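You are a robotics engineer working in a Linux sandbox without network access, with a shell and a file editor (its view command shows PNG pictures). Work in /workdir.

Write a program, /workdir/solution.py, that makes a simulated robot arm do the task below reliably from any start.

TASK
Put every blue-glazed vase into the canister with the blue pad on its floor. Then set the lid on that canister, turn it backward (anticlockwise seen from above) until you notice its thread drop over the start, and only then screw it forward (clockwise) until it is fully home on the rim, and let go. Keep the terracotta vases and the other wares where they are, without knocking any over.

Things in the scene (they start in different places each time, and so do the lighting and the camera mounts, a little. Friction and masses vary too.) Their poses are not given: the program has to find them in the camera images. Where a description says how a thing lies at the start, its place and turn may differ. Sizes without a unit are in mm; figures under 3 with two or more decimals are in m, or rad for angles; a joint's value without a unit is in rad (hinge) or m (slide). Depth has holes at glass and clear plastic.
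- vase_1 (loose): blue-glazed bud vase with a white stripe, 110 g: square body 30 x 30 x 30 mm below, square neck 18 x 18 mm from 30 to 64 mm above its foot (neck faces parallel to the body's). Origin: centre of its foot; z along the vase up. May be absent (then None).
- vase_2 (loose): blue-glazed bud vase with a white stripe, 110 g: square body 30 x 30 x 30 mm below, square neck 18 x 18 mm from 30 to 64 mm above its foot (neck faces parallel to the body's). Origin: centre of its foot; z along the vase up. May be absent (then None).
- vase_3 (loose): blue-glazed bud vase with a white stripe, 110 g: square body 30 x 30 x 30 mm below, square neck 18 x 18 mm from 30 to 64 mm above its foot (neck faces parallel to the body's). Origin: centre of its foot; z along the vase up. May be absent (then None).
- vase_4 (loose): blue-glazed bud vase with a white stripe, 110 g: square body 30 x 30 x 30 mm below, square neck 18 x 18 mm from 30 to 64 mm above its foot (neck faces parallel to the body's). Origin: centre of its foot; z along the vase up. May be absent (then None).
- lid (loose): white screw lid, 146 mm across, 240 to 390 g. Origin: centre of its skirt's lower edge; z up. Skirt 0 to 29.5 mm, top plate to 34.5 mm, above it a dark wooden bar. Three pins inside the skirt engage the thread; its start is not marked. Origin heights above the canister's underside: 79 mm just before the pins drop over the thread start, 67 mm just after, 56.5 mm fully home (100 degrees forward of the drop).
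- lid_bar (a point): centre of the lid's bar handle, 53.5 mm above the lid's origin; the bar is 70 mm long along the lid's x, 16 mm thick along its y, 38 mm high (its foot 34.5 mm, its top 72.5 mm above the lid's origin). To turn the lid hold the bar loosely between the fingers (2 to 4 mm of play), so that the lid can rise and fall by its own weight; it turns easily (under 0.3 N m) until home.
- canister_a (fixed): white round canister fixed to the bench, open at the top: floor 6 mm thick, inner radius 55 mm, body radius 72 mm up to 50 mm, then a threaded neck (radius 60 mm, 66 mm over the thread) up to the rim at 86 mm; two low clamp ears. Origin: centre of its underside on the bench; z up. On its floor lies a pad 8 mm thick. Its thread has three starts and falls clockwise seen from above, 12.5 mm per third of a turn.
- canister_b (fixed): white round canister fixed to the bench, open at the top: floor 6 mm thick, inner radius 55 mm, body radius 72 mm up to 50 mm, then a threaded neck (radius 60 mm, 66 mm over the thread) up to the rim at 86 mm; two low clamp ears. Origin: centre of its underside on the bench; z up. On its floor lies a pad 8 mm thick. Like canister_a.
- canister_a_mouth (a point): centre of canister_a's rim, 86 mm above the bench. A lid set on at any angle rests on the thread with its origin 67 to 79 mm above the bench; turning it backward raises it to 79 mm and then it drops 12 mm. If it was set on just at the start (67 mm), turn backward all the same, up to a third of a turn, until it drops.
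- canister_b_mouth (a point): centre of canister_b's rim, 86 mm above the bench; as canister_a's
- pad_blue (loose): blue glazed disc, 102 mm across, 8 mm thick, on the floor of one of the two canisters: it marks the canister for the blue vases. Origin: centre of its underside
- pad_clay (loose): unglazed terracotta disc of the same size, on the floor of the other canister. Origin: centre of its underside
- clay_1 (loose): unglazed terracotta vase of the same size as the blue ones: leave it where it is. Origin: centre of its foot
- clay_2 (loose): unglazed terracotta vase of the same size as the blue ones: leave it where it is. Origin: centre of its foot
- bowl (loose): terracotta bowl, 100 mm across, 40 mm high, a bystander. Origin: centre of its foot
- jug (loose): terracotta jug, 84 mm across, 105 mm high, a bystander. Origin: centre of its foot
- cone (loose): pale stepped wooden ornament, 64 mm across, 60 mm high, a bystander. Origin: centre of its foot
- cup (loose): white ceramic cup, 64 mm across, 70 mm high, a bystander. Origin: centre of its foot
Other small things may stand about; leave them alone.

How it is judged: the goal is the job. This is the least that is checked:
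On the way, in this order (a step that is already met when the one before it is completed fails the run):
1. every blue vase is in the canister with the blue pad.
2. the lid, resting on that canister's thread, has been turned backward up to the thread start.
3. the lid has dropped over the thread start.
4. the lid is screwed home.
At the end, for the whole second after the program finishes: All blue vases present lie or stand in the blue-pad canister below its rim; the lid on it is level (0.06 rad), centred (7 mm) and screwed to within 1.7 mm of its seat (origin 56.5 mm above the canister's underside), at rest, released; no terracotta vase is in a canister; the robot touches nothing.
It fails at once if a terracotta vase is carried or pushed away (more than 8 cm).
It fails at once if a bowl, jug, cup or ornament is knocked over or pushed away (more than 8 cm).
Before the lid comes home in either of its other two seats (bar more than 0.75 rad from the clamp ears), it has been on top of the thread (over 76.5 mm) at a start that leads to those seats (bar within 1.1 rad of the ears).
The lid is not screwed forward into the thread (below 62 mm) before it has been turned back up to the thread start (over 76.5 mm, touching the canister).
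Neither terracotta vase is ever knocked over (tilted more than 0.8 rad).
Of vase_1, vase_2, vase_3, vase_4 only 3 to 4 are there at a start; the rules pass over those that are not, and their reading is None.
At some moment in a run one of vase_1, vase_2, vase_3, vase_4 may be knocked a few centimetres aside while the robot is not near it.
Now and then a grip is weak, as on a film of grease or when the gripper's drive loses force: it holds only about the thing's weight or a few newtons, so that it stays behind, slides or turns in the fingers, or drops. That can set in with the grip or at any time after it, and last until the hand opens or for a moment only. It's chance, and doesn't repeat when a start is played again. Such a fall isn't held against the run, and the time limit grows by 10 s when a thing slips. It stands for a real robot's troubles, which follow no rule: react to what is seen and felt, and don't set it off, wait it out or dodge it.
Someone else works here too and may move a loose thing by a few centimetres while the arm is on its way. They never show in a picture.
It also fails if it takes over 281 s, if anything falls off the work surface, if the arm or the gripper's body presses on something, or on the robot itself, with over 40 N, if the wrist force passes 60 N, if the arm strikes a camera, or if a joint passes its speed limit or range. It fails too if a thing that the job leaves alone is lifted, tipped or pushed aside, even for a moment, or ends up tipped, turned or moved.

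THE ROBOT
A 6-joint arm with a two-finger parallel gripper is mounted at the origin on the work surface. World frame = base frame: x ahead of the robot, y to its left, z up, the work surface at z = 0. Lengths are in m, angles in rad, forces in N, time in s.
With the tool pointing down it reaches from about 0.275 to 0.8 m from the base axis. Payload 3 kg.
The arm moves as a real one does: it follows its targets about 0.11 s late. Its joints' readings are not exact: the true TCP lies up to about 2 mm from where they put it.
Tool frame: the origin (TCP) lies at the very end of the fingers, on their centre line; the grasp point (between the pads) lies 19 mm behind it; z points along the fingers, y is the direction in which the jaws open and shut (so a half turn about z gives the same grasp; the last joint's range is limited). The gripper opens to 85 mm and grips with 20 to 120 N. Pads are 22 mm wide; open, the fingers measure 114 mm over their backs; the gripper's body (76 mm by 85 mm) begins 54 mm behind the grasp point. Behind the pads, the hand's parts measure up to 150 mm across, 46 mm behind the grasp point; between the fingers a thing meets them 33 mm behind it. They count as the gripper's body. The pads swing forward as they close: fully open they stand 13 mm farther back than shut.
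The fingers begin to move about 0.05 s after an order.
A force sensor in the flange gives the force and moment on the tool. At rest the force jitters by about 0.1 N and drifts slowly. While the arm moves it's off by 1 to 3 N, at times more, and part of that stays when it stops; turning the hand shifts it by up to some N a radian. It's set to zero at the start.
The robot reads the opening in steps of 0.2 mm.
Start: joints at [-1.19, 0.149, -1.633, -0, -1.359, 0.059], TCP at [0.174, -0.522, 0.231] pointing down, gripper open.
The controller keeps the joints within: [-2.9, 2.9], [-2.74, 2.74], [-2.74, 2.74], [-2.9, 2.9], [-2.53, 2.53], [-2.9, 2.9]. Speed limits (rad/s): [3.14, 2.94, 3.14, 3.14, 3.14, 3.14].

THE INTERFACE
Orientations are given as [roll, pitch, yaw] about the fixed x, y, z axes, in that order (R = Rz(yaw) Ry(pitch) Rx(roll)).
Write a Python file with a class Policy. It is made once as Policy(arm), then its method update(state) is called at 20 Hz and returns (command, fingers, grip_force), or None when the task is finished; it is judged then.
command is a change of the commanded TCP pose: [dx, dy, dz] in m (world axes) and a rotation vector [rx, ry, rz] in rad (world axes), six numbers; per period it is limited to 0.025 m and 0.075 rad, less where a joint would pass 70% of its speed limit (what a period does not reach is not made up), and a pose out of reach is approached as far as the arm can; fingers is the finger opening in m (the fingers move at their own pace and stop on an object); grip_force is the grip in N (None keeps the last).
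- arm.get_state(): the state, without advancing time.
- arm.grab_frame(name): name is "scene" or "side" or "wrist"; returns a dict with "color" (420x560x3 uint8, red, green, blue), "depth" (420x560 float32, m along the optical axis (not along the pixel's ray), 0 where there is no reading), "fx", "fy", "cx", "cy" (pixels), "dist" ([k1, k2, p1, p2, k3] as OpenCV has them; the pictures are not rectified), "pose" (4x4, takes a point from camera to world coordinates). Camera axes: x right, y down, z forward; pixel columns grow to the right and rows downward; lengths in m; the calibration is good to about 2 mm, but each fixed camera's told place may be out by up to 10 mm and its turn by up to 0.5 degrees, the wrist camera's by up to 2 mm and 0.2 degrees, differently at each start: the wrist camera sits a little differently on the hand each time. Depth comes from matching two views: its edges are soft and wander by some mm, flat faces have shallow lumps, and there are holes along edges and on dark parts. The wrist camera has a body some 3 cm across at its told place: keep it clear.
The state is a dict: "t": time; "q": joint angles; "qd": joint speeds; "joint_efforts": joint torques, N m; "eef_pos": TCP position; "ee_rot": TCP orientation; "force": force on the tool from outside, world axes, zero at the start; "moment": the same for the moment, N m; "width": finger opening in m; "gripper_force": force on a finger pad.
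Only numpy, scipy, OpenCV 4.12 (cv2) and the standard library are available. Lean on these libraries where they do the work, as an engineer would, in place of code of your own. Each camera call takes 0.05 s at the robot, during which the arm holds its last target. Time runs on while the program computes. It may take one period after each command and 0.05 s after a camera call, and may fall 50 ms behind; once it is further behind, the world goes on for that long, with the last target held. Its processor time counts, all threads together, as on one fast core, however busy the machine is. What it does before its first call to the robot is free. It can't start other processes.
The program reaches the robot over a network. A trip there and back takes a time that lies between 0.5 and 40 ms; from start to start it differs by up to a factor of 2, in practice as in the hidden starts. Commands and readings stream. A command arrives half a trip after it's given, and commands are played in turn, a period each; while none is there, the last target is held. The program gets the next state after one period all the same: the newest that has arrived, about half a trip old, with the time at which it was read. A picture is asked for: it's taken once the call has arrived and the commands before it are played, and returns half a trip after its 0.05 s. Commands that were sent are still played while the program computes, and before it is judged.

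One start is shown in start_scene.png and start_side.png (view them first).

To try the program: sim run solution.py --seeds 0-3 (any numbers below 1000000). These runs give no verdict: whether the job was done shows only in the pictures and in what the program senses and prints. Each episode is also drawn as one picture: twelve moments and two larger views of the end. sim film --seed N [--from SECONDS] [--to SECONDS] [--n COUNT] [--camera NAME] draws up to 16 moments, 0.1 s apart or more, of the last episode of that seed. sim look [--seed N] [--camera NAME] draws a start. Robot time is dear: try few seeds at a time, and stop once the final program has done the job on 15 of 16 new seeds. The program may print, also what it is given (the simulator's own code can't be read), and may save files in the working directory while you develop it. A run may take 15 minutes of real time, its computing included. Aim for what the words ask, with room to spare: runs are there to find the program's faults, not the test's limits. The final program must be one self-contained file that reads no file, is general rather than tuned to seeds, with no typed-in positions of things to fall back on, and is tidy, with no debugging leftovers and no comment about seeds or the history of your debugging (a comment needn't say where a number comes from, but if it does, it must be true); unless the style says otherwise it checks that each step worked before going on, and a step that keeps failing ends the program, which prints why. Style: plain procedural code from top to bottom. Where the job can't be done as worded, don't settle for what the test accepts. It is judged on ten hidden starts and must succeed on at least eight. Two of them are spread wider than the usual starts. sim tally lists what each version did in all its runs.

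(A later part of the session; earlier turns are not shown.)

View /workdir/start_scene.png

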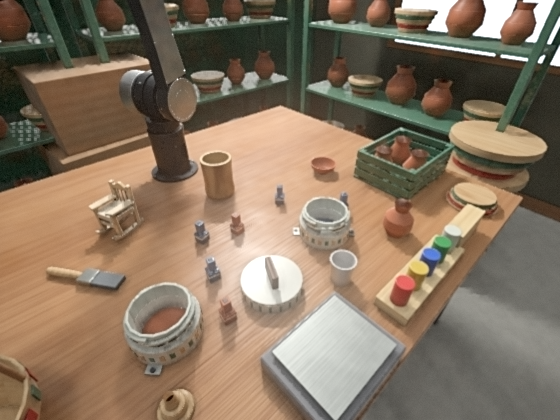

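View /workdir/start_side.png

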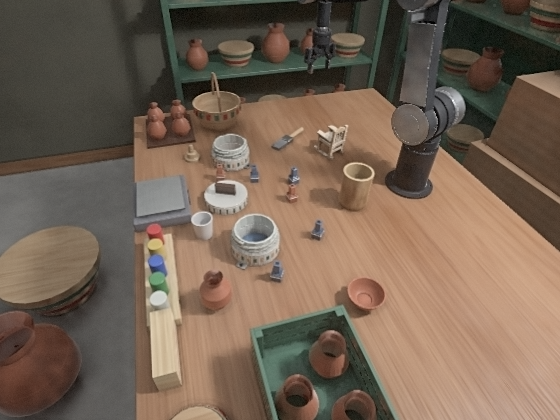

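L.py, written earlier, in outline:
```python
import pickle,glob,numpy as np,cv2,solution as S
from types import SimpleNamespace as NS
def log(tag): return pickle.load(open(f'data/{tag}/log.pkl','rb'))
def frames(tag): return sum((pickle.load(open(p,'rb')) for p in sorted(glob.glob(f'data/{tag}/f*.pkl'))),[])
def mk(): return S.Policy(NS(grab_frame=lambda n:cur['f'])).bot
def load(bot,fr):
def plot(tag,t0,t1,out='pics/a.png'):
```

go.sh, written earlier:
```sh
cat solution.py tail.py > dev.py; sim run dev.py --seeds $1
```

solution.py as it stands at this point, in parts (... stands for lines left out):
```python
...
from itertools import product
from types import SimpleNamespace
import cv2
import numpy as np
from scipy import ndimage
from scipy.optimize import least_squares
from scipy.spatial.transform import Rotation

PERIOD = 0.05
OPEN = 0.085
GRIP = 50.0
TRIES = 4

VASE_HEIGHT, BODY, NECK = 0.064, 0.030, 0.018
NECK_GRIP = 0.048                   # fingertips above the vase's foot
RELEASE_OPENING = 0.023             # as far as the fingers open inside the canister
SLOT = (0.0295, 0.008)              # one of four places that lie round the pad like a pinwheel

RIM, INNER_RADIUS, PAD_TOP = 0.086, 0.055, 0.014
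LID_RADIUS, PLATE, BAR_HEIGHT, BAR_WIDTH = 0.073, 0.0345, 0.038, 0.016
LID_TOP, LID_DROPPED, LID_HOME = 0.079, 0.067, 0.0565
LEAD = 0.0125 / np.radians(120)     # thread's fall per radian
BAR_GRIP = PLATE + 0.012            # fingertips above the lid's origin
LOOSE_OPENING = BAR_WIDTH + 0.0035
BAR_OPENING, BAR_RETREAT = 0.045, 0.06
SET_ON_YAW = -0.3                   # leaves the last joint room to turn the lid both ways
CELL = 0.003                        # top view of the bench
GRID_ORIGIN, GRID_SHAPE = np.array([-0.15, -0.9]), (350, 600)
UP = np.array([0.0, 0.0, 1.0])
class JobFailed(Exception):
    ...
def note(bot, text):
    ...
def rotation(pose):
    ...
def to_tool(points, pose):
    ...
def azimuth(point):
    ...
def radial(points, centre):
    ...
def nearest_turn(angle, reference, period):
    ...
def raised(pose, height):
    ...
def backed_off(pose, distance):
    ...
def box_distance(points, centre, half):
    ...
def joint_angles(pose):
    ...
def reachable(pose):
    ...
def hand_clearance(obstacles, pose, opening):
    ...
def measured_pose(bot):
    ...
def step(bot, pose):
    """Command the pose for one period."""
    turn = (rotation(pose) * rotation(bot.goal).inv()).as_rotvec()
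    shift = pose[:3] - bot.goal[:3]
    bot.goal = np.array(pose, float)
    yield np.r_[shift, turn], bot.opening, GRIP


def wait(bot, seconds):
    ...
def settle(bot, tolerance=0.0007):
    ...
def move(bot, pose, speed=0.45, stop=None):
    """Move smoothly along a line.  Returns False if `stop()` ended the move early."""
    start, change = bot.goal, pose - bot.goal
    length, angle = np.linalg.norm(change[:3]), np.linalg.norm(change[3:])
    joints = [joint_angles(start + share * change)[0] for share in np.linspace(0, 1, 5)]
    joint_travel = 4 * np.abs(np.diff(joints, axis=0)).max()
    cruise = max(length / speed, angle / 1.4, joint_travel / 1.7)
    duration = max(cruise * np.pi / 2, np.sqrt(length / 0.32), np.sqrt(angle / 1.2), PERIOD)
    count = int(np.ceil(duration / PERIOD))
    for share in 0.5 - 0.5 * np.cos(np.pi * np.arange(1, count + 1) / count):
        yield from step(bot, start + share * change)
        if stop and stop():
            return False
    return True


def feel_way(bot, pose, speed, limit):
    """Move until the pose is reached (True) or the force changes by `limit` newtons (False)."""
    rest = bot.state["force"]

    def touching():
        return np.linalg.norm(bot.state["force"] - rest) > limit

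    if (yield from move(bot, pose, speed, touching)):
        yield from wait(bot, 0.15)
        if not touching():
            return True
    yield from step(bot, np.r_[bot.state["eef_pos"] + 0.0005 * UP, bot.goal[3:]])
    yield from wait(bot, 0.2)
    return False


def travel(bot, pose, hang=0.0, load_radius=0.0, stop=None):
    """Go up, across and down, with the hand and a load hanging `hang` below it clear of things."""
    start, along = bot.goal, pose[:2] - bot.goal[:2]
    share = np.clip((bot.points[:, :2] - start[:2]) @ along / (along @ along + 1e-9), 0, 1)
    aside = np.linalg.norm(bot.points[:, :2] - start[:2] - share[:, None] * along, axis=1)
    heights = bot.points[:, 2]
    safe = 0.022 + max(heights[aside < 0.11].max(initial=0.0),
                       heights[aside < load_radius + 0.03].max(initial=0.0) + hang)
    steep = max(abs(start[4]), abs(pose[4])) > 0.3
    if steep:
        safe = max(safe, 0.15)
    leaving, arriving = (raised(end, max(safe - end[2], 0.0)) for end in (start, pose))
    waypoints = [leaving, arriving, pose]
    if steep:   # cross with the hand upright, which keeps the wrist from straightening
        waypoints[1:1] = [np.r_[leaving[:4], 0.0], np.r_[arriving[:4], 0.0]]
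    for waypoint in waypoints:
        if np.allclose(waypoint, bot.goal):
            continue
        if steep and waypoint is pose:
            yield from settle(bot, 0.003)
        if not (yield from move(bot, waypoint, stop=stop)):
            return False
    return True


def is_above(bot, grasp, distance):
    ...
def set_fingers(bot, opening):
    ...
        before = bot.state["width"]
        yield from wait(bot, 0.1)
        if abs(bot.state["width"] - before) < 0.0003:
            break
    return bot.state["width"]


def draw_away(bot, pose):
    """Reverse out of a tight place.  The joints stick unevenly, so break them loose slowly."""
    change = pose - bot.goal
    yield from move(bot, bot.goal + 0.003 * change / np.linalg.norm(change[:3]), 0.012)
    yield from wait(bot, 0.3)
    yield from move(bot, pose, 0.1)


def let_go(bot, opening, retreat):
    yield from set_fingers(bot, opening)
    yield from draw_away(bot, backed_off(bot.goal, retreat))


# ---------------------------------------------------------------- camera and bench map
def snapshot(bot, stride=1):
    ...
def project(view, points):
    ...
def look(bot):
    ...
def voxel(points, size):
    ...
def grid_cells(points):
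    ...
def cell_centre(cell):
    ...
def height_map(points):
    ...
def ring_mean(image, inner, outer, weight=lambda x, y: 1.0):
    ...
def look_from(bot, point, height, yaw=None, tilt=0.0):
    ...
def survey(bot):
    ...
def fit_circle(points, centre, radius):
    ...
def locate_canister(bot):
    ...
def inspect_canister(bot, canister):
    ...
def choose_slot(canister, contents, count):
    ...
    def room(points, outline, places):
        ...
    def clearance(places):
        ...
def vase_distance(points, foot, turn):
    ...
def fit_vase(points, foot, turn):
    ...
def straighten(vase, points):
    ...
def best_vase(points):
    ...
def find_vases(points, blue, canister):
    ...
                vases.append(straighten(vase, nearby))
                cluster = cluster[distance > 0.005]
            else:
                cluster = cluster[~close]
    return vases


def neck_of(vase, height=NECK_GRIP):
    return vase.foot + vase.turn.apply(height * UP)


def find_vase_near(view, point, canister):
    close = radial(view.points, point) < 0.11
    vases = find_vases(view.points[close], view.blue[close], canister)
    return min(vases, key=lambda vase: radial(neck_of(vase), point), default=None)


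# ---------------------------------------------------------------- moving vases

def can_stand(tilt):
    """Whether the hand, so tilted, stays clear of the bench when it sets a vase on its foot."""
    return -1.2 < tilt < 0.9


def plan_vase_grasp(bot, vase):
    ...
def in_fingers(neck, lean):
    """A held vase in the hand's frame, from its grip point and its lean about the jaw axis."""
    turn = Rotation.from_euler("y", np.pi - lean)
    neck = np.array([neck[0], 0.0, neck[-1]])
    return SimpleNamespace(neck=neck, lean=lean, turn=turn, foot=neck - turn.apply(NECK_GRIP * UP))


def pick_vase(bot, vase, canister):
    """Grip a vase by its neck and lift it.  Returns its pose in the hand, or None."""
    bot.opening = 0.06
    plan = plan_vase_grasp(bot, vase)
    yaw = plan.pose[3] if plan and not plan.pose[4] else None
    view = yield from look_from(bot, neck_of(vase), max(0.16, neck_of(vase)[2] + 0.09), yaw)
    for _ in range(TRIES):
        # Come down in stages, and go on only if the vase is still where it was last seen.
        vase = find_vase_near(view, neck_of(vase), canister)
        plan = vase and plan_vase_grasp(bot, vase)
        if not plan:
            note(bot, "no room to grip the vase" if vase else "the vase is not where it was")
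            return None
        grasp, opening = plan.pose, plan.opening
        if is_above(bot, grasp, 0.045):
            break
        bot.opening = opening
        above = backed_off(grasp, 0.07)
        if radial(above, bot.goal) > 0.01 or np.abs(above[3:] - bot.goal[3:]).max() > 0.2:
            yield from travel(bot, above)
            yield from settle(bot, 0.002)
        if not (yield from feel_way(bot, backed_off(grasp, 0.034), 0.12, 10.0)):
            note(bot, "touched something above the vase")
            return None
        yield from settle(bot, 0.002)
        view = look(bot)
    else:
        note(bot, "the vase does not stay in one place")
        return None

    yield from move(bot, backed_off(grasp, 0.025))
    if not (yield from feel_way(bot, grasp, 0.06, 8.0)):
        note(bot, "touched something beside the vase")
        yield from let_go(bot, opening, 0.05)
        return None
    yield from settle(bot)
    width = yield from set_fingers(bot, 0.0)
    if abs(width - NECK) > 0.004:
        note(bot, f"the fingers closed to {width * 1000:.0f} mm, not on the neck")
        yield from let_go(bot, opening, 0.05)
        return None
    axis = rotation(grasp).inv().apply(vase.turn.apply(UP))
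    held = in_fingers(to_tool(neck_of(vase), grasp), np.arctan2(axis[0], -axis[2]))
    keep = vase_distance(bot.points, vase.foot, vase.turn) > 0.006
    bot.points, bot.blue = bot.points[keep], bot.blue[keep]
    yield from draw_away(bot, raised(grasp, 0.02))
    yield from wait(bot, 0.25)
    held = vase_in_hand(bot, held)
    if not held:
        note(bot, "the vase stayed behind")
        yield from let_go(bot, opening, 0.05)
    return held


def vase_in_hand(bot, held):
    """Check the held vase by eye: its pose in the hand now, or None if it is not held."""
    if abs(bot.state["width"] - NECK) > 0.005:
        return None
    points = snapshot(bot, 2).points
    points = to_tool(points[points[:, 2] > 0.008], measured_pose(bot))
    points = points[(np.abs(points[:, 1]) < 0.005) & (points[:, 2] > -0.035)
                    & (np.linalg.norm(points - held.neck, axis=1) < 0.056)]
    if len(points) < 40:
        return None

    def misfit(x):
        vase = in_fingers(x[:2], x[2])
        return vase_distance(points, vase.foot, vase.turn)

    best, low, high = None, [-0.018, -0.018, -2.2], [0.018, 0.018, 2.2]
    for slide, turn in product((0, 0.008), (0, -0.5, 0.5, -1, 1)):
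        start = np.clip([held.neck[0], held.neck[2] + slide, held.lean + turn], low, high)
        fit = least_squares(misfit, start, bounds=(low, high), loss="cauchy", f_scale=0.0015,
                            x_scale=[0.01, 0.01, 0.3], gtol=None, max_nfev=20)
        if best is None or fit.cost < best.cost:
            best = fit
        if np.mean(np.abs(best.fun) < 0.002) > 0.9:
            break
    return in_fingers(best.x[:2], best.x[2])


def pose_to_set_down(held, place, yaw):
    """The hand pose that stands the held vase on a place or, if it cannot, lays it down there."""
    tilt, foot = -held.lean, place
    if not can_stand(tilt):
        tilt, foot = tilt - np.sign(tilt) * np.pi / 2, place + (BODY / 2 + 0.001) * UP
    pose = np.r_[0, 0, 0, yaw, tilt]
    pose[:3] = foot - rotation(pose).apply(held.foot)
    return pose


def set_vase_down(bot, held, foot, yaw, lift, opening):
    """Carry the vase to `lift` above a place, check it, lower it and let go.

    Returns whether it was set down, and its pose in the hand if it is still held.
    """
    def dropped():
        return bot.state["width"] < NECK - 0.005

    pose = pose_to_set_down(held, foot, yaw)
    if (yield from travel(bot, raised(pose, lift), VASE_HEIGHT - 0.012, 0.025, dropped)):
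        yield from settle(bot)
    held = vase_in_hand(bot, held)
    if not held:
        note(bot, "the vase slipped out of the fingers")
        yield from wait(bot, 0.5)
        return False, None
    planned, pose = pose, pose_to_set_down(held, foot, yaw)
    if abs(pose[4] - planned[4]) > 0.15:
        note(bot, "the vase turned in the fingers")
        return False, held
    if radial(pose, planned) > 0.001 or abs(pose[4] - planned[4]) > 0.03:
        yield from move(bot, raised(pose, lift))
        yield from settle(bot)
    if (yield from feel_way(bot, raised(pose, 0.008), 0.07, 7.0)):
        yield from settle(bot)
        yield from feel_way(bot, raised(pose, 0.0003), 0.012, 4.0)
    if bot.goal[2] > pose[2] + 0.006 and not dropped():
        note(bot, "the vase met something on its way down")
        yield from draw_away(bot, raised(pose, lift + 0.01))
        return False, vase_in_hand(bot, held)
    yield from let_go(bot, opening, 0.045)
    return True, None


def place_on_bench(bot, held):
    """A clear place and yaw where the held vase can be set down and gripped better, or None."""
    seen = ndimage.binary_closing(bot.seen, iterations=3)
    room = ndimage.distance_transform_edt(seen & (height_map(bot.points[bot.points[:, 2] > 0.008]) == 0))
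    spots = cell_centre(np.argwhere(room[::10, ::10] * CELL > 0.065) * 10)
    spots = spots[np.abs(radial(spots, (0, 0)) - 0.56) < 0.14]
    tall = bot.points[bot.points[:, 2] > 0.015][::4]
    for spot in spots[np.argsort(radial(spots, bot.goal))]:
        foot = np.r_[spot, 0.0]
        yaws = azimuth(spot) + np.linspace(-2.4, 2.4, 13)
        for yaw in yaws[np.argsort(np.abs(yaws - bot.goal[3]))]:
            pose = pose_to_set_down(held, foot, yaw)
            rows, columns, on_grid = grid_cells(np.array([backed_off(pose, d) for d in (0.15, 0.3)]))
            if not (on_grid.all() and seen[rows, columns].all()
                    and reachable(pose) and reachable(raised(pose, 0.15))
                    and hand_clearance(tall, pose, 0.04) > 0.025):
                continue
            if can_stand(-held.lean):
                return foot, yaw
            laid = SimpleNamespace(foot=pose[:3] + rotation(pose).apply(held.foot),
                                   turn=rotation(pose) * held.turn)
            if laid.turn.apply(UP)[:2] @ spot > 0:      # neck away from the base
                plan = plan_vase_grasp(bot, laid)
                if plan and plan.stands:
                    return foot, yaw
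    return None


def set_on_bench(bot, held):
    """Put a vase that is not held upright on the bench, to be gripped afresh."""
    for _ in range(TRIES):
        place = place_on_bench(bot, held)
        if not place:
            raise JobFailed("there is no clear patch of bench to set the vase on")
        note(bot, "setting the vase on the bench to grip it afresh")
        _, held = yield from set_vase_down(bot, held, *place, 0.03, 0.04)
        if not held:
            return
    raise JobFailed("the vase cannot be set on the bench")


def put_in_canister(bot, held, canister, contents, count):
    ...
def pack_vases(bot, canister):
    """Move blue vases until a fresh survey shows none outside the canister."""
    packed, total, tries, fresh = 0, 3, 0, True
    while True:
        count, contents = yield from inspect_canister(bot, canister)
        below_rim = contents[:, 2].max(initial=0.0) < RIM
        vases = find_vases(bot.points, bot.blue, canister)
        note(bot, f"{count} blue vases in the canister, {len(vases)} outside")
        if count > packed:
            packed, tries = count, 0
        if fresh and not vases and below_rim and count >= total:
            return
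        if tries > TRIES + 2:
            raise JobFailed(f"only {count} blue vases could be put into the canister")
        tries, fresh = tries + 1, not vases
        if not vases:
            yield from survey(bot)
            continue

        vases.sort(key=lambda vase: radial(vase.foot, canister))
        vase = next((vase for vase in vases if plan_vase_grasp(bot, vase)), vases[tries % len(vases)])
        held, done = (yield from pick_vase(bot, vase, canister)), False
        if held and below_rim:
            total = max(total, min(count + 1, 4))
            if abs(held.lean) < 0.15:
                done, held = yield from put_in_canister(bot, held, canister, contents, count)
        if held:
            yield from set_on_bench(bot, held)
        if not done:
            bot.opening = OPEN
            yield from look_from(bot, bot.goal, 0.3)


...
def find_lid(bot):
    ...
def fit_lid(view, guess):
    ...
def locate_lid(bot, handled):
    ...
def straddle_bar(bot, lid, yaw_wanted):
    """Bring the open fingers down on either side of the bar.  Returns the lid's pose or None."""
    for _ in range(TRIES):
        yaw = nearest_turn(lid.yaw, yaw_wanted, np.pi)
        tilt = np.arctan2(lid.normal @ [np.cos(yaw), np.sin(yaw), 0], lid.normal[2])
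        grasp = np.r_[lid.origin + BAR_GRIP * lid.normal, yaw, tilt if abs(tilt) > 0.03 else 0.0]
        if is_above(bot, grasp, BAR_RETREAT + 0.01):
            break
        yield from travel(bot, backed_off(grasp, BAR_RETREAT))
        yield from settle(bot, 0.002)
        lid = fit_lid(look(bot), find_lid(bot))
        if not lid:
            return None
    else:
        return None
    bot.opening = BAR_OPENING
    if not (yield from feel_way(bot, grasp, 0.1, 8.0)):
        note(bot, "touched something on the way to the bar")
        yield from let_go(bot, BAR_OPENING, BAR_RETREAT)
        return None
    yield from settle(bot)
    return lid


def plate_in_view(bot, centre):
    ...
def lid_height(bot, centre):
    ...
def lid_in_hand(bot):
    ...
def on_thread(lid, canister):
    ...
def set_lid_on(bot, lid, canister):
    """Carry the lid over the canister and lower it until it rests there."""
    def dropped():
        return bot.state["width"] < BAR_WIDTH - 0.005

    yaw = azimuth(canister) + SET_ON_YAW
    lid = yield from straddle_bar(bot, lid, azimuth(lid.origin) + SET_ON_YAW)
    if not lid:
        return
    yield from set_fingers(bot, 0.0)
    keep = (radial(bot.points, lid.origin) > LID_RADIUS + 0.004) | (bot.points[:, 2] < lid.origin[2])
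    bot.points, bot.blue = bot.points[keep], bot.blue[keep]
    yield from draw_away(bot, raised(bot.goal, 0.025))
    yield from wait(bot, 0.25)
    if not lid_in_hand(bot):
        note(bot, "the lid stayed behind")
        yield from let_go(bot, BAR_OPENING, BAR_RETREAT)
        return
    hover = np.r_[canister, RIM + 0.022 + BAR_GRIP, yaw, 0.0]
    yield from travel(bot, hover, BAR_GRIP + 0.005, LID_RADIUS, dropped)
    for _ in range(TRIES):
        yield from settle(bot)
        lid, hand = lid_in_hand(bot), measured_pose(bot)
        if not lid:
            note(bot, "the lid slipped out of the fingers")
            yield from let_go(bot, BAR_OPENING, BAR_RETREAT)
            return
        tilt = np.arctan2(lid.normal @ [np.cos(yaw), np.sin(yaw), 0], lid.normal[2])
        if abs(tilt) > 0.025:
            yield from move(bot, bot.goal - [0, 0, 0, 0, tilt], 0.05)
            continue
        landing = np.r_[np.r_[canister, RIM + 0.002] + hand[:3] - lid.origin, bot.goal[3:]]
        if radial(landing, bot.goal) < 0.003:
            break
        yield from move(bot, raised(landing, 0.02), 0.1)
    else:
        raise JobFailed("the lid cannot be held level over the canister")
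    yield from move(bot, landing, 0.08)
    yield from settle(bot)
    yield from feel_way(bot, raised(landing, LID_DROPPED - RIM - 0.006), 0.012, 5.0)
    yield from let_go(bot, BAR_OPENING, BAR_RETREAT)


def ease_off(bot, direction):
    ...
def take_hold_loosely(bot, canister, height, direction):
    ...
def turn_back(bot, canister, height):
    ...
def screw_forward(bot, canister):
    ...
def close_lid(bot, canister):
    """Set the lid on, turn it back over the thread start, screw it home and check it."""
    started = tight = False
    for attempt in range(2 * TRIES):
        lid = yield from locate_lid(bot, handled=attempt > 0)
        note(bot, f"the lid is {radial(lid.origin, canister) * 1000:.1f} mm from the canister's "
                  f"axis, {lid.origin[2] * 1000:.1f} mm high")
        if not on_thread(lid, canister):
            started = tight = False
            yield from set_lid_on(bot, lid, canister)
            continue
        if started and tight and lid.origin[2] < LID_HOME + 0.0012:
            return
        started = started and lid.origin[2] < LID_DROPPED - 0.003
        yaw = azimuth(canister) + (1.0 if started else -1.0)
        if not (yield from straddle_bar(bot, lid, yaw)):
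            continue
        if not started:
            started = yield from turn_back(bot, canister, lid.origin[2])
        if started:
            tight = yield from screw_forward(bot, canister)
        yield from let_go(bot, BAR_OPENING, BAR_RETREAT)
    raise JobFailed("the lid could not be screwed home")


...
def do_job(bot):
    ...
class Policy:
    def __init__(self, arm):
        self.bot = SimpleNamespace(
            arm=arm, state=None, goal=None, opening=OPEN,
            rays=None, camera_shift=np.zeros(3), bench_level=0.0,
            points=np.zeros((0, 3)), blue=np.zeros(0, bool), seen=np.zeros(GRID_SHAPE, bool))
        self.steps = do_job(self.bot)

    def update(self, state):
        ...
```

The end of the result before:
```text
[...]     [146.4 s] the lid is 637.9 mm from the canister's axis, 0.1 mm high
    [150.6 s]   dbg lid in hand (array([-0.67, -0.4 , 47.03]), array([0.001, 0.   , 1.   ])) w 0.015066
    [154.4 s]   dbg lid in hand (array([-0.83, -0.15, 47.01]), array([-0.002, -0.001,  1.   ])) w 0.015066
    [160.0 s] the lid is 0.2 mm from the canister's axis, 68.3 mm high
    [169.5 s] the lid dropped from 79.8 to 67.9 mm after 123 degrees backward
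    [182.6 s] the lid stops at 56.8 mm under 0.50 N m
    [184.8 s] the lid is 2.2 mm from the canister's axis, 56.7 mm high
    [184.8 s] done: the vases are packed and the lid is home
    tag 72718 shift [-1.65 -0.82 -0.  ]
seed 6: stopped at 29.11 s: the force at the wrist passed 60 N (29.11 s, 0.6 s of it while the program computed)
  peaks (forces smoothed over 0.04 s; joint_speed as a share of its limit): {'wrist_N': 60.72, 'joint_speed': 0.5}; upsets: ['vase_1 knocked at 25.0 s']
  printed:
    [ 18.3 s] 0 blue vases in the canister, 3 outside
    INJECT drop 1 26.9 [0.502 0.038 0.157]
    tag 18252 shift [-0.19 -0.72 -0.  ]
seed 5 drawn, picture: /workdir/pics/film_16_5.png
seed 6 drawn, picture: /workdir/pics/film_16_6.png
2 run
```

```bash
cd /workdir; python3 -c "
from L import *
for s,g,o in log('18252')[-52::2]: print('%.2f'%s['t'],s['eef_pos']*1e3,'%.1f'%(g[2]*1e3),s['force'],'%.1f %.1f'%(s['width']*1e3,s['gripper_force']))
for s,g,o in log('41517'):
    if 48.5<s['t']<51.5: print('%.2f'%s['t'],s['eef_pos']*1e3,s['force'],'%.1f %.1f'%(s['width']*1e3,s['gripper_force']))
F=frames('18252');G=frames('41517');H=frames('72718');I=frames('75536')
sheet(F[-2:]+[f for f in G if 93<f[2]['t']][:2]+[f for f in H if 31<f[2]['t']<33 or 59<f[2]['t']<72 or 130<f[2]['t']<131][:8]+[f for f in I if 90<f[2]['t']<125][:8],'pics/c.png')
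"
```

View /workdir/pics/c.png

```text
26.19 [503.74  36.77 164.85] 156.1 [-3.35 -1.17 -0.83] 16.6 51.0
26.29 [503.37  37.3  161.62] 156.1 [-3.77 -1.57 -0.96] 16.6 51.0
26.39 [502.62  37.61 160.34] 156.1 [-3.73 -1.32 -0.52] 16.6 51.0
26.49 [502.62  37.98 159.84] 156.1 [-3.92 -1.16 -0.48] 16.6 51.0
26.59 [502.28  38.2  158.57] 156.1 [-3.68 -0.45 -0.66] 16.6 51.0
26.69 [501.93  38.31 157.55] 156.1 [-3.28 -0.48 -0.42] 16.6 51.0
26.79 [501.79  38.38 157.07] 156.1 [-3.55 -0.46  0.14] 16.6 51.0
26.89 [501.74  38.41 156.88] 156.1 [-3.44 -0.55 -0.43] 16.6 51.0
26.99 [501.72  38.42 156.78] 156.0 [-3.74 -0.84 -0.56] 16.6 51.0
27.14 [501.77  38.43 156.77] 154.8 [-3.75 -1.04  0.73] 26.0 0.0
27.24 [502.16  38.49 156.66] 152.7 [-3.72 -0.44  1.46] 26.0 0.0
27.34 [501.86  38.44 154.53] 149.4 [-3.72 -1.36  1.5 ] 20.1 0.0
27.44 [501.6   38.41 151.48] 145.3 [-3.79 -1.05  0.14] 5.2 0.0
27.54 [501.64  38.41 147.81] 140.3 [-4.18  0.01  0.52] 0.0 0.0
27.64 [501.68  38.42 143.28] 134.6 [-3.7  -0.64  0.8 ] 0.0 0.0
27.74 [501.68  38.42 137.94] 128.3 [-4.97 -0.56  0.36] 0.0 0.0
27.84 [501.68  38.42 131.96] 121.7 [-4.64 -0.75  0.04] 0.0 0.0
27.94 [501.67  38.41 125.5 ] 114.8 [-4.12 -0.94  0.53] 0.0 0.0
28.04 [501.67  38.42 118.74] 107.9 [-3.83 -1.1   0.34] 0.0 0.0
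28.14 [501.67  38.41 111.84] 101.1 [-4.   -0.69  1.52] 0.0 0.0
28.24 [501.67  38.41 104.99] 94.6 [-4.57  0.16  0.68] 0.0 0.0
28.34 [501.67  38.41  98.36] 88.6 [-2.55 -0.5   0.29] 0.0 0.0
28.44 [501.67  38.41  92.12] 83.3 [-4.05 -0.52  0.45] 0.0 0.0
28.54 [501.67  38.41  86.44] 78.7 [-4.29 -1.58  0.28] 0.0 0.0
28.64 [501.67  38.42  81.47] 75.0 [-4.27 -1.07 -0.  ] 0.0 0.0
28.74 [501.82  38.41  77.56] 78.1 [-7.16 -0.4  27.06] -0.0 14.5
48.55 [671.1  -68.85  48.37] [-0.14 -0.29 -0.56] 36.1 0.0
48.60 [671.1  -68.84  48.37] [-0.37 -0.15 -0.62] 36.1 0.0
48.65 [671.1  -68.84  48.37] [-0.35 -0.36 -0.7 ] 36.1 0.0
48.70 [671.1  -68.84  48.37] [-0.17 -0.11 -0.86] 36.1 0.0
48.75 [671.1  -68.84  48.37] [-0.44 -0.23 -0.74] 36.1 0.0
48.80 [671.1  -68.85  48.37] [-0.31 -0.26 -0.74] 36.1 0.0
48.85 [671.1  -68.85  48.37] [-0.19 -0.19 -0.64] 36.1 0.0
48.90 [671.1  -68.85  48.37] [-0.21 -0.03 -0.59] 36.1 0.0
48.95 [671.1  -68.85  48.37] [-0.31 -0.26 -1.01] 36.1 0.0
49.00 [671.1  -68.85  48.37] [-0.38 -0.37 -0.71] 36.1 0.0
49.05 [671.1  -68.84  48.37] [-0.17  0.02 -0.72] 36.1 0.0
49.10 [671.1  -68.85  48.37] [-0.37 -0.51 -0.77] 36.1 0.0
49.15 [671.1  -68.85  48.37] [-0.23 -0.09 -0.7 ] 36.1 0.0
49.20 [671.1  -68.84  48.37] [-0.13 -0.44 -0.66] 36.1 0.0
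49.25 [671.1  -68.84  48.37] [-0.21 -0.39 -0.77] 30.1 0.0
49.30 [671.1  -68.84  48.37] [-0.24 -0.36 -0.7 ] 22.7 0.0
49.35 [671.21 -68.86  48.54] [-0.74  0.01  2.03] 16.6 51.0
49.40 [671.21 -68.86  48.5 ] [0.93 0.09 7.75] 16.6 51.9
49.45 [671.21 -68.86  48.5 ] [1.06 0.29 7.46] 16.6 51.8
49.50 [671.21 -68.85  48.5 ] [0.9  0.09 7.65] 16.6 51.8
49.55 [671.21 -68.86  48.5 ] [1.02 0.31 7.24] 16.6 51.8
49.60 [671.21 -68.85  48.5 ] [0.69 0.2  7.31] 16.6 51.8
49.65 [671.21 -68.86  48.5 ] [1.22 0.18 7.56] 16.6 51.8
49.70 [671.21 -68.85  48.5 ] [0.82 0.18 7.36] 16.6 51.8
49.75 [671.21 -68.86  48.5 ] [1.08 0.22 7.43] 16.6 51.8
49.80 [671.21 -68.85  48.5 ] [0.69 0.18 7.4 ] 16.6 51.8
49.85 [671.21 -68.86  48.5 ] [0.78 0.04 7.52] 16.6 51.8
49.90 [671.21 -68.86  48.5 ] [0.87 0.17 7.39] 16.6 51.8
49.95 [671.21 -68.86  48.5 ] [1.27 0.24 7.41] 16.6 51.8
50.00 [671.21 -68.86  48.5 ] [1.06 0.16 7.28] 16.6 51.8
50.05 [671.21 -68.85  48.5 ] [ 1.08 -0.05  7.43] 16.6 51.8
50.10 [671.21 -68.85  48.5 ] [ 1.17 -0.    7.39] 16.6 51.8
50.15 [671.21 -68.85  48.5 ] [0.94 0.07 7.41] 16.6 51.8
50.20 [671.21 -68.85  48.5 ] [1.11 0.05 7.46] 16.6 51.8
50.25 [671.21 -68.85  48.5 ] [0.89 0.14 7.52] 16.6 51.8
50.30 [671.14 -68.85  48.53] [ 1.83 -0.03  3.75] 16.6 51.4
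50.35 [670.02 -68.79  49.27] [-0.12  0.13 -1.63] 16.6 50.7
50.40 [668.14 -68.69  51.53] [ 0.04 -0.82 -2.41] 16.6 50.7
50.45 [666.75 -68.61  54.97] [-0.28 -1.56 -2.89] 16.6 50.7
50.50 [667.02 -68.62  59.09] [-0.6  -0.94 -1.73] 16.6 50.7
50.55 [668.36 -68.7   62.75] [-0.23 -0.38 -1.79] 16.6 50.7
50.60 [669.63 -68.77  65.24] [-0.   -0.05 -1.5 ] 16.6 50.7
50.65 [670.31 -68.81  66.54] [ 0.58 -0.46 -2.2 ] 16.6 50.7
50.70 [670.49 -68.82  67.04] [-0.12  0.14 -2.55] 17.5 17.1
50.80 [670.51 -68.82  67.34] [-0.38  0.03 -1.7 ] 17.7 5.8
50.85 [670.46 -68.82  67.98] [-0.75 -0.34 -1.99] 13.2 0.0
50.90 [670.26 -68.81  70.38] [-0.79 -0.5  -2.19] 5.2 0.0
50.95 [670.07 -68.8   75.31] [ 0.03 -0.14 -1.28] 0.2 0.0
51.00 [670.58 -68.82  80.88] [-0.96 -0.22 -0.65] 0.0 0.0
51.05 [671.65 -68.88  84.73] [0.46 0.   0.16] 0.0 0.0
51.10 [672.31 -68.92  86.32] [-0.1  -0.84  0.19] 0.0 0.0
51.15 [672.26 -68.92  86.42] [-0.54 -0.82 -0.55] 0.0 0.0
51.20 [672.13 -68.91  86.43] [-0.17 -0.83 -0.5 ] 0.0 0.0
51.25 [672.05 -68.9   86.43] [-0.32 -0.37 -0.83] 0.0 0.0
51.30 [672.03 -68.9   86.44] [ 0.03 -0.49 -0.72] 0.0 0.0
51.35 [672.03 -68.91  86.44] [-0.01 -0.65 -0.69] 0.0 0.0
51.40 [672.03 -68.91  86.43] [-0.21 -0.71 -0.96] 0.0 0.0
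51.45 [672.03 -68.91  86.44] [-0.1  -0.74 -0.98] 0.0 0.0
```

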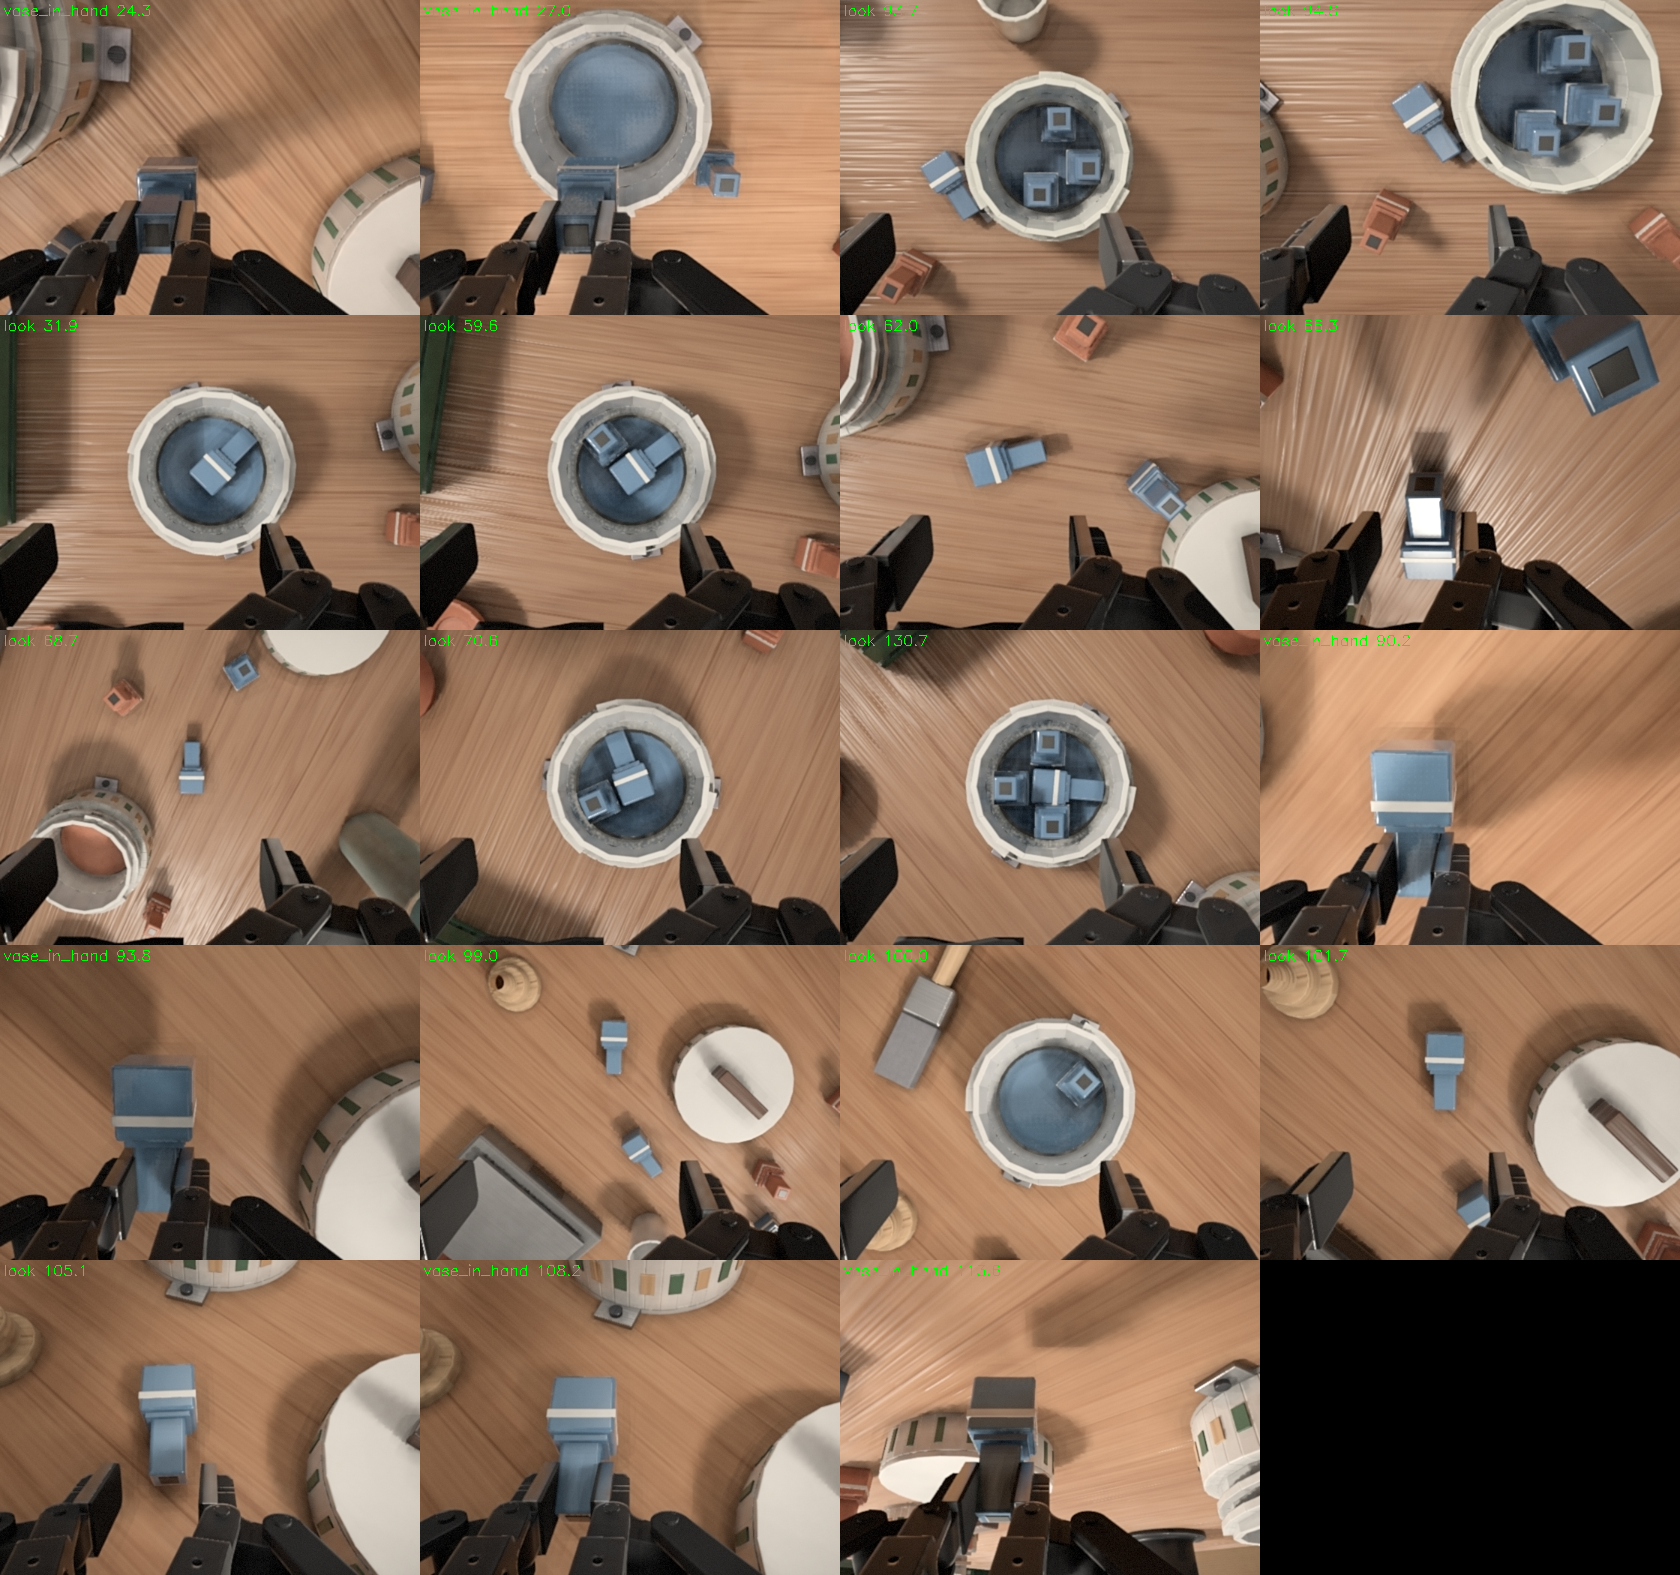

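```bash
cd /workdir; python3 - <<'E'
s=open('solution.py').read()
def rep(a,b):
    global s
    assert s.count(a)==1,a
    s=s.replace(a,b)
def between(a,b,new):
    global s
    i=s.index(a);j=s.index(b,i);s=s[:i]+new+s[j:]
rep("GRIP = 50.0\n","VASE_FORCE, LID_FORCE = 25.0, 45.0\n")
rep("bot.opening, GRIP","bot.opening, bot.grip")
rep("opening=OPEN,\n","opening=OPEN, grip=VASE_FORCE,\n")
rep("    started = tight = False\n    for attempt","    bot.grip = LID_FORCE\n    started = tight = False\n    for attempt")
rep("NECK_GRIP = 0.048                   # fingertips above the vase's foot","NECK_GRIP, BODY_GRIP = 0.048, 0.014  # where the fingertips go, from the vase's foot")
between("def move(","    start, change",'''def lost_hold(bot):
    """Whether fingers that should be holding something have closed on nothing."""
    return bot.opening == 0 and bot.state["width"] < BAR_WIDTH - 0.004


def move(bot, pose, speed=0.45, stop=lost_hold):
    """Move smoothly along a line.  Returns False if `stop(bot)` ended the move early."""
''')
rep("if stop and stop():","if stop(bot):")
between("def feel_way","def travel",'''def feel_way(bot, pose, speed, limit):
    """Move to the pose (True), unless the force changes by `limit` or the load is lost (False)."""
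    rest = bot.state["force"]

    def trouble(bot):
        return np.linalg.norm(bot.state["force"] - rest) > limit or lost_hold(bot)

    if (yield from move(bot, pose, speed, trouble)):
        yield from wait(bot, 0.15)
        if not trouble(bot):
            return True
    yield from step(bot, np.r_[bot.state["eef_pos"] + 0.06 * speed * UP, bot.goal[3:]])
    yield from wait(bot, 0.2)
    return False


''')
rep("load_radius=0.0, stop=None):","load_radius=0.0):")
rep("move(bot, waypoint, stop=stop)","move(bot, waypoint, 0.3 if hang else 0.45)")
rep('''    def dropped():
        return bot.state["width"] < NECK - 0.005

''','')
rep('''    def dropped():
        return bot.state["width"] < BAR_WIDTH - 0.005

''','')
rep("VASE_HEIGHT - 0.012, 0.025, dropped)","VASE_HEIGHT - 0.012, 0.03)")
rep("LID_RADIUS, dropped)","LID_RADIUS)")
between("    if bot.goal[2] > pose[2] + 0.006 and not dropped()","    yield from let_go(bot, opening, 0.045)",'''    if lost_hold(bot):
        note(bot, "the vase slipped out of the fingers")
        yield from draw_away(bot, raised(bot.goal, 0.05), never)
        return False, None
    if bot.goal[2] > pose[2] + 0.006:
        note(bot, "the vase met something on its way down")
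        yield from draw_away(bot, raised(pose, lift + 0.01))
        return False, vase_in_hand(bot, held)
''')
rep(", never)",")")
between("def draw_away","def let_go",'''def draw_away(bot, pose):
    """Reverse out of a tight place.  The joints stick unevenly, so break them loose slowly."""
    change = pose - bot.goal
    yield from move(bot, bot.goal + 0.003 * change / np.linalg.norm(change[:3]), 0.012, None)
    yield from wait(bot, 0.3)
    yield from move(bot, pose, 0.1, None)


''')
rep("if stop(bot):","if stop and stop(bot):")
between("def find_vase_near","# -------",'''def find_again(view, vase, canister):
    """The vase nearest to where this one was.  Glare may hide the colour of one that stayed."""
    close = radial(view.points, vase.foot) < 0.12
    points = view.points[close]
    same = np.abs(vase_distance(points, vase.foot, vase.turn)) < 0.002
    vases = find_vases(points, view.blue[close] | same, canister)
    return min(vases, key=lambda other: radial(other.foot, vase.foot), default=None)


''')
rep("find_vase_near(view, neck_of(vase), canister)","find_again(view, vase, canister)")
between("def can_stand","def pick_vase",'''def can_stand(grip, lean):
    """Whether a vase so held can be set on its foot with the hand clear of the bench."""
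    return grip > BODY and -0.9 < lean < 1.2


def plan_vase_grasp(bot, vase):
    """The grasp with the most room, by the neck if that can be done; None if there is none."""
    near = bot.points[radial(bot.points, vase.foot) < 0.4]
    obstacles = near[vase_distance(near, vase.foot, vase.turn) > 0.006]
    obstacles = obstacles[(radial(obstacles, vase.foot) < 0.09) | (obstacles[:, 2] > 0.05)][::2]
    *faces, axis = vase.turn.as_matrix().T
    flattest = min(abs(face[2]) for face in faces)
    upright = axis[2] > 0.985
    grips = list(product((NECK_GRIP, NECK_GRIP + 0.004), (0.036, 0.027)))
    if axis[2] < 0.5:
        grips.append((BODY_GRIP, 0.040))
    best, best_score = None, -np.inf
    for face, half_turns in product(faces, range(-2, 3)):
        yaw = azimuth(face) + np.pi / 2 + half_turns * np.pi
        if abs(face[2]) > flattest + 0.3 or abs(yaw - azimuth(vase.foot)) > 2.5:
            continue
        slant = np.arctan2(axis @ [np.cos(yaw), np.sin(yaw), 0], axis[2])
        tilts = [0.0] if upright else slant * np.array([1, 0.7, 0.5, 0.38, 0.27, 0, -0.2])
        for tilt, (grip, opening) in product(tilts, grips):
            lean = slant - tilt
            pose = backed_off(np.r_[on_axis(vase, grip), yaw, tilt], -0.006 * abs(np.sin(lean)))
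            if (abs(tilt) > 0.85 or abs(lean) > 2.0
                    or not (reachable(pose) and reachable(raised(pose, 0.15)))):
                continue
            gap = hand_clearance(obstacles, pose, opening)
            score = (min(gap, 0.012) + 0.3 * opening - min(abs(grip - NECK_GRIP), 0.008)
                     - 0.0015 * abs(yaw - bot.goal[3]) - 0.004 * abs(lean)
                     + 0.012 * can_stand(grip, lean) + 0.02 * is_above(bot, pose, 0.045))
            if gap > 0.001 and score > best_score:
                best_score = score
                best = SimpleNamespace(pose=pose, opening=opening, grip=grip, lean=lean)
    return best


def in_fingers(grip, x, z, lean):
    """A held vase in the hand's frame: the point `grip` up its axis lies at (x, 0, z)."""
    turn = Rotation.from_euler("y", np.pi - lean)
    point = np.array([x, 0.0, z])
    return SimpleNamespace(grip=grip, point=point, lean=lean, turn=turn,
                           foot=point - turn.apply(grip * UP), width=NECK if grip > BODY else BODY)


''')
rep("def neck_of(vase, height=NECK_GRIP):","def on_axis(vase, height=NECK_GRIP):")
s=s.replace("neck_of(","on_axis(")
rep("Grip a vase by its neck and lift it.","Grip a vase and lift it.")
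rep("feel_way(bot, grasp, 0.06, 8.0)","feel_way(bot, grasp, 0.035, 6.0)")
rep("    yield from move(bot, backed_off(grasp, 0.025))\n","    yield from move(bot, backed_off(grasp, 0.024), 0.06)\n")
between("    width = yield from set_fingers(bot, 0.0)\n    if abs(width - NECK)","    keep = vase_distance(bot.points",'''    x, _, z = to_tool(on_axis(vase, plan.grip), grasp)
    held = in_fingers(plan.grip, x, z, plan.lean)
    width = yield from set_fingers(bot, 0.0)
    if abs(width - held.width) > 0.004:
        note(bot, f"the fingers closed to {width * 1000:.0f} mm, which does not fit the vase")
        yield from let_go(bot, opening, 0.05)
        return None
''')
rep('abs(bot.state["width"] - NECK) > 0.005','abs(bot.state["width"] - held.width) > 0.005')
rep("points - held.neck","points - held.point")
rep("in_fingers(x[:2], x[2])","in_fingers(held.grip, *x)")
rep("[held.neck[0], held.neck[2] + slide","[held.point[0], held.point[2] + slide")
rep("in_fingers(best.x[:2], best.x[2])","in_fingers(held.grip, *best.x)")
rep("    if not can_stand(tilt):","    if not can_stand(held.grip, held.lean):")
rep("if can_stand(-held.lean):","if can_stand(held.grip, held.lean):")
rep("if plan and plan.stands:","if plan and can_stand(plan.grip, plan.lean):")
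rep("hand_clearance(tall, pose, 0.04)","hand_clearance(tall, pose, 0.045)")
rep("*place, 0.03, 0.04)","*place, 0.03, 0.045)")
rep("            if abs(held.lean) < 0.15:","            if held.width == NECK and abs(held.lean) < 0.15:")
rep("feel_way(bot, grasp, 0.1, 8.0)","feel_way(bot, grasp, 0.07, 8.0)")
open('solution.py','w').write(s)
s=open('tail.py').read().replace('.neck','.point');open('tail.py','w').write(s)
E
python3 -c "
from L import *
F=frames('41517');bot=mk()
for f in F:
    load(bot,f)
    if f[0]=='look': S.look(bot)
for v in S.find_vases(bot.points,bot.blue,np.array([9,9.])): print(v.foot,v.turn.apply(S.UP),S.plan_vase_grasp(bot,v))
for s,g,o in log('41517'):
    if 66<s['t']<67.3: print('%.2f'%s['t'],(s['eef_pos']-g[:3])*1e3,'%.1f'%(g[2]*1e3),'%.1f'%(s['width']*1e3))
"; sh go.sh 6-9
```

```text
[0.59 0.14 0.01] [-0.84 -0.55  0.01] None
[ 0.57 -0.19 -0.  ] [0. 0. 1.] namespace(pose=array([ 0.57, -0.19,  0.05,  0.17,  0.  ]), opening=0.036, grip=0.048, lean=np.float64(0.0))
66.03 [ 0.07 -0.14 -2.45] 65.7 23.1
66.08 [-0.13 -0.15 -2.45] 65.7 23.1
66.12 [-0.64 -0.18 -2.46] 65.7 23.1
66.17 [-0.96 -0.2  -2.45] 65.7 23.1
66.22 [-1.09 -0.21 -2.45] 65.7 23.1
66.28 [-1.18 -0.22 -2.97] 66.2 23.1
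66.33 [-1.29 -0.23 -4.52] 67.7 23.1
66.38 [-1.36 -0.24 -6.62] 70.2 23.1
66.42 [-1.53 -0.27 -9.  ] 73.6 23.1
66.47 [ -1.96  -0.31 -11.46] 77.5 23.1
66.53 [ -2.64  -0.36 -13.78] 82.0 23.1
66.58 [ -2.91  -0.41 -15.22] 86.7 23.1
66.62 [ -2.51  -0.41 -15.51] 91.3 23.1
66.67 [ -1.77  -0.4  -14.87] 95.8 23.1
66.72 [ -1.05  -0.39 -13.57] 99.8 23.1
66.78 [ -0.52  -0.38 -11.75] 103.1 23.1
66.83 [-0.19 -0.38 -9.53] 105.6 23.1
66.88 [ 0.02 -0.38 -6.95] 107.1 23.1
66.92 [ 0.15 -0.38 -4.09] 107.7 23.1
66.97 [ 0.23 -0.38 -3.06] 109.1 23.1
67.03 [ 0.27 -0.38 -2.97] 110.6 23.1
67.08 [-0.35 -1.38 -3.3 ] 112.0 28.8
67.12 [-2.05 -4.31 -6.3 ] 116.0 36.3
67.17 [ -4.44  -9.1  -11.4 ] 122.3 43.7
67.22 [ -7.01 -14.58 -17.46] 130.5 51.1
67.28 [ -9.35 -19.53 -23.17] 140.0 58.6
seed 6: ran (128.15 s, 2.27 s of it while the program computed)
  peaks (forces smoothed over 0.04 s; joint_speed as a share of its limit): {'wrist_N': 10.55, 'joint_speed': 0.5}; upsets: ['vase_1 knocked at 25.4 s']
  printed:
    [ 18.3 s] 0 blue vases in the canister, 3 outside
    [ 34.0 s]   dbg slot r 30.6 err [-0.6  0.5]
    [ 34.0 s] 1 blue vases in the canister, 2 outside
    [ 49.8 s]   dbg slot r 30.6 err [-0.5  0.8]
    [ 49.8 s] 2 blue vases in the canister, 1 outside
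    [ 65.0 s]   dbg slot r 30.6 err [-0.7  0.2]
    [ 65.0 s] 3 blue vases in the canister, 0 outside
    [ 80.7 s] 3 blue vases in the canister, 0 outside
    [ 82.4 s] the lid is 309.8 mm from the canister's axis, 0.1 mm high
    [ 89.3 s]   dbg lid in hand (array([-1.080e+00,  1.000e-02,  4.704e+01]), array([ 0.001, -0.003,  1.   ])) w 0.015252
    [ 92.8 s]   dbg lid in hand (array([-1.12, -0.1 , 47.01]), array([ 0.002, -0.   ,  1.   ])) w 0.015252
    [ 97.5 s] the lid is 0.2 mm from the canister's axis, 78.7 mm high
    [111.2 s] the lid dropped from 79.6 to 70.6 mm after 142 degrees backward
    [124.5 s] the lid stops at 56.7 mm under 0.76 N m
    [126.7 s] the lid is 2.6 mm from the canister's axis, 56.8 mm high
    [126.7 s] done: the vases are packed and the lid is home
    tag 18252 shift [-0.19 -0.72 -0.  ]
seed 7: ran (145.69 s, 3.37 s of it while the program computed)
  peaks (forces smoothed over 0.04 s; joint_speed as a share of its limit): {'wrist_N': 8.98, 'joint_speed': 0.5}; upsets: ['vase_2 knocked at 34.9 s']
  printed:
    [ 18.4 s] 0 blue vases in the canister, 4 outside
    [ 35.8 s]   dbg slot r 30.6 err [-0.1 -0.2]
    [ 35.8 s] 1 blue vases in the canister, 3 outside
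    [ 51.6 s]   dbg slot r 30.6 err [-0.3  0.6]
    [ 51.6 s] 2 blue vases in the canister, 2 outside
    [ 68.9 s]   dbg slot r 30.6 err [-1.5 -0.4]
    [ 68.9 s] 3 blue vases in the canister, 1 outside
    [ 86.5 s]   dbg slot r 30.6 err [-0.9 -0.6]
    [ 86.5 s] 4 blue vases in the canister, 0 outside
    [101.0 s] 4 blue vases in the canister, 0 outside
    [102.4 s] the lid is 265.4 mm from the canister's axis, -0.1 mm high
    [109.5 s]   dbg lid in hand (array([-1.58, -0.14, 47.21]), array([ 0.005, -0.006,  1.   ])) w 0.015252
    [112.5 s]   dbg lid in hand (array([-1.41,  0.18, 47.22]), array([0.008, 0.001, 1.   ])) w 0.015252
    [118.2 s] the lid is 0.7 mm from the canister's axis, 67.4 mm high
    [128.8 s] the lid dropped from 79.0 to 67.4 mm after 129 degrees backward
    [142.0 s] the lid stops at 56.3 mm under 0.64 N m
    [144.2 s] the lid is 1.1 mm from the canister's axis, 56.5 mm high
    [144.2 s] done: the vases are packed and the lid is home
    tag 90626 shift [-0.12  0.19  0.  ]
seed 8: ran (128.22 s, 1.72 s of it while the program computed)
  peaks (forces smoothed over 0.04 s; joint_speed as a share of its limit): {'wrist_N': 10.06, 'joint_speed': 0.46}; upsets: ['vase_4 knocked at 16.1 s', 'vase_2 was moved 16 mm at 19.0 s']
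  printed:
    [ 18.2 s] 0 blue vases in the canister, 3 outside
    [ 34.5 s]   dbg slot r 30.6 err [-0.3  0.5]
    [ 34.5 s] 1 blue vases in the canister, 2 outside
    [ 49.9 s]   dbg slot r 30.6 err [-0.5  0.7]
    [ 49.9 s] 2 blue vases in the canister, 2 outside
    [ 65.1 s]   dbg slot r 30.6 err [-0.5 -0.9]
    [ 65.1 s] 3 blue vases in the canister, 0 outside
    [ 80.8 s] 3 blue vases in the canister, 0 outside
    [ 82.1 s] the lid is 223.4 mm from the canister's axis, 0.0 mm high
    [ 89.0 s]   dbg lid in hand (array([-0.76,  0.22, 47.26]), array([ 0.002, -0.005,  1.   ])) w 0.015252
    [ 92.4 s]   dbg lid in hand (array([-1.04, -0.16, 47.25]), array([0.006, 0.002, 1.   ])) w 0.015252
    [ 97.1 s] the lid is 0.6 mm from the canister's axis, 77.8 mm high
    [111.2 s] the lid dropped from 78.9 to 67.4 mm after 148 degrees backward
    [124.6 s] the lid stops at 56.2 mm under 0.51 N m
    [126.8 s] the lid is 1.2 mm from the canister's axis, 56.4 mm high
    [126.8 s] done: the vases are packed and the lid is home
    tag 5328 shift [-0.04  0.15  0.  ]
seed 9: ran (140.64 s, 2.98 s of it while the program computed)
  peaks (forces smoothed over 0.04 s; joint_speed as a share of its limit): {'wrist_N': 11.0, 'joint_speed': 0.49}; upsets: ['vase_1 was moved 22 mm at 30.2 s', 'vase_4 knocked at 43.2 s']
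  printed:
    [ 18.3 s] 0 blue vases in the canister, 4 outside
    [ 35.6 s]   dbg slot r 30.6 err [ 0.5 -1.1]
    [ 35.6 s] 1 blue vases in the canister, 3 outside
    [ 51.5 s]   dbg slot r 30.6 err [0.3 0.3]
    [ 51.5 s] 2 blue vases in the canister, 2 outside
    [ 69.1 s]   dbg slot r 30.6 err [-0.6  1. ]
    [ 69.1 s] 3 blue vases in the canister, 1 outside
    [ 85.4 s]   dbg slot r 30.6 err [-0.9 -0.4]
    [ 85.4 s] 4 blue vases in the canister, 0 outside
    [101.2 s] 4 blue vases in the canister, 0 outside
    [103.2 s] the lid is 428.7 mm from the canister's axis, 0.1 mm high
    [108.0 s]   dbg lid in hand (array([-0.89, -0.35, 47.  ]), array([-0.001, -0.001,  1.   ])) w 0.015252
    [112.0 s]   dbg lid in hand (array([-1.23, -0.17, 52.3 ]), array([ 0.004, -0.   ,  1.   ])) w 0.014879999999999999
    [116.9 s] the lid is 0.6 mm from the canister's axis, 75.5 mm high
    [124.2 s] the lid dropped from 79.7 to 68.1 mm after 54 degrees backward
    [136.9 s] the lid stops at 57.1 mm under 0.52 N m
    [139.1 s] the lid is 0.9 mm from the canister's axis, 56.6 mm high
    [139.1 s] done: the vases are packed and the lid is home
    tag 72425 shift [-0.37 -1.13 -0.  ]
seed 6 drawn, picture: /workdir/pics/film_20_6.png
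seed 7 drawn, picture: /workdir/pics/film_20_7.png
seed 8 drawn, picture: /workdir/pics/film_20_8.png
seed 9 drawn, picture: /workdir/pics/film_20_9.png
4 run
```

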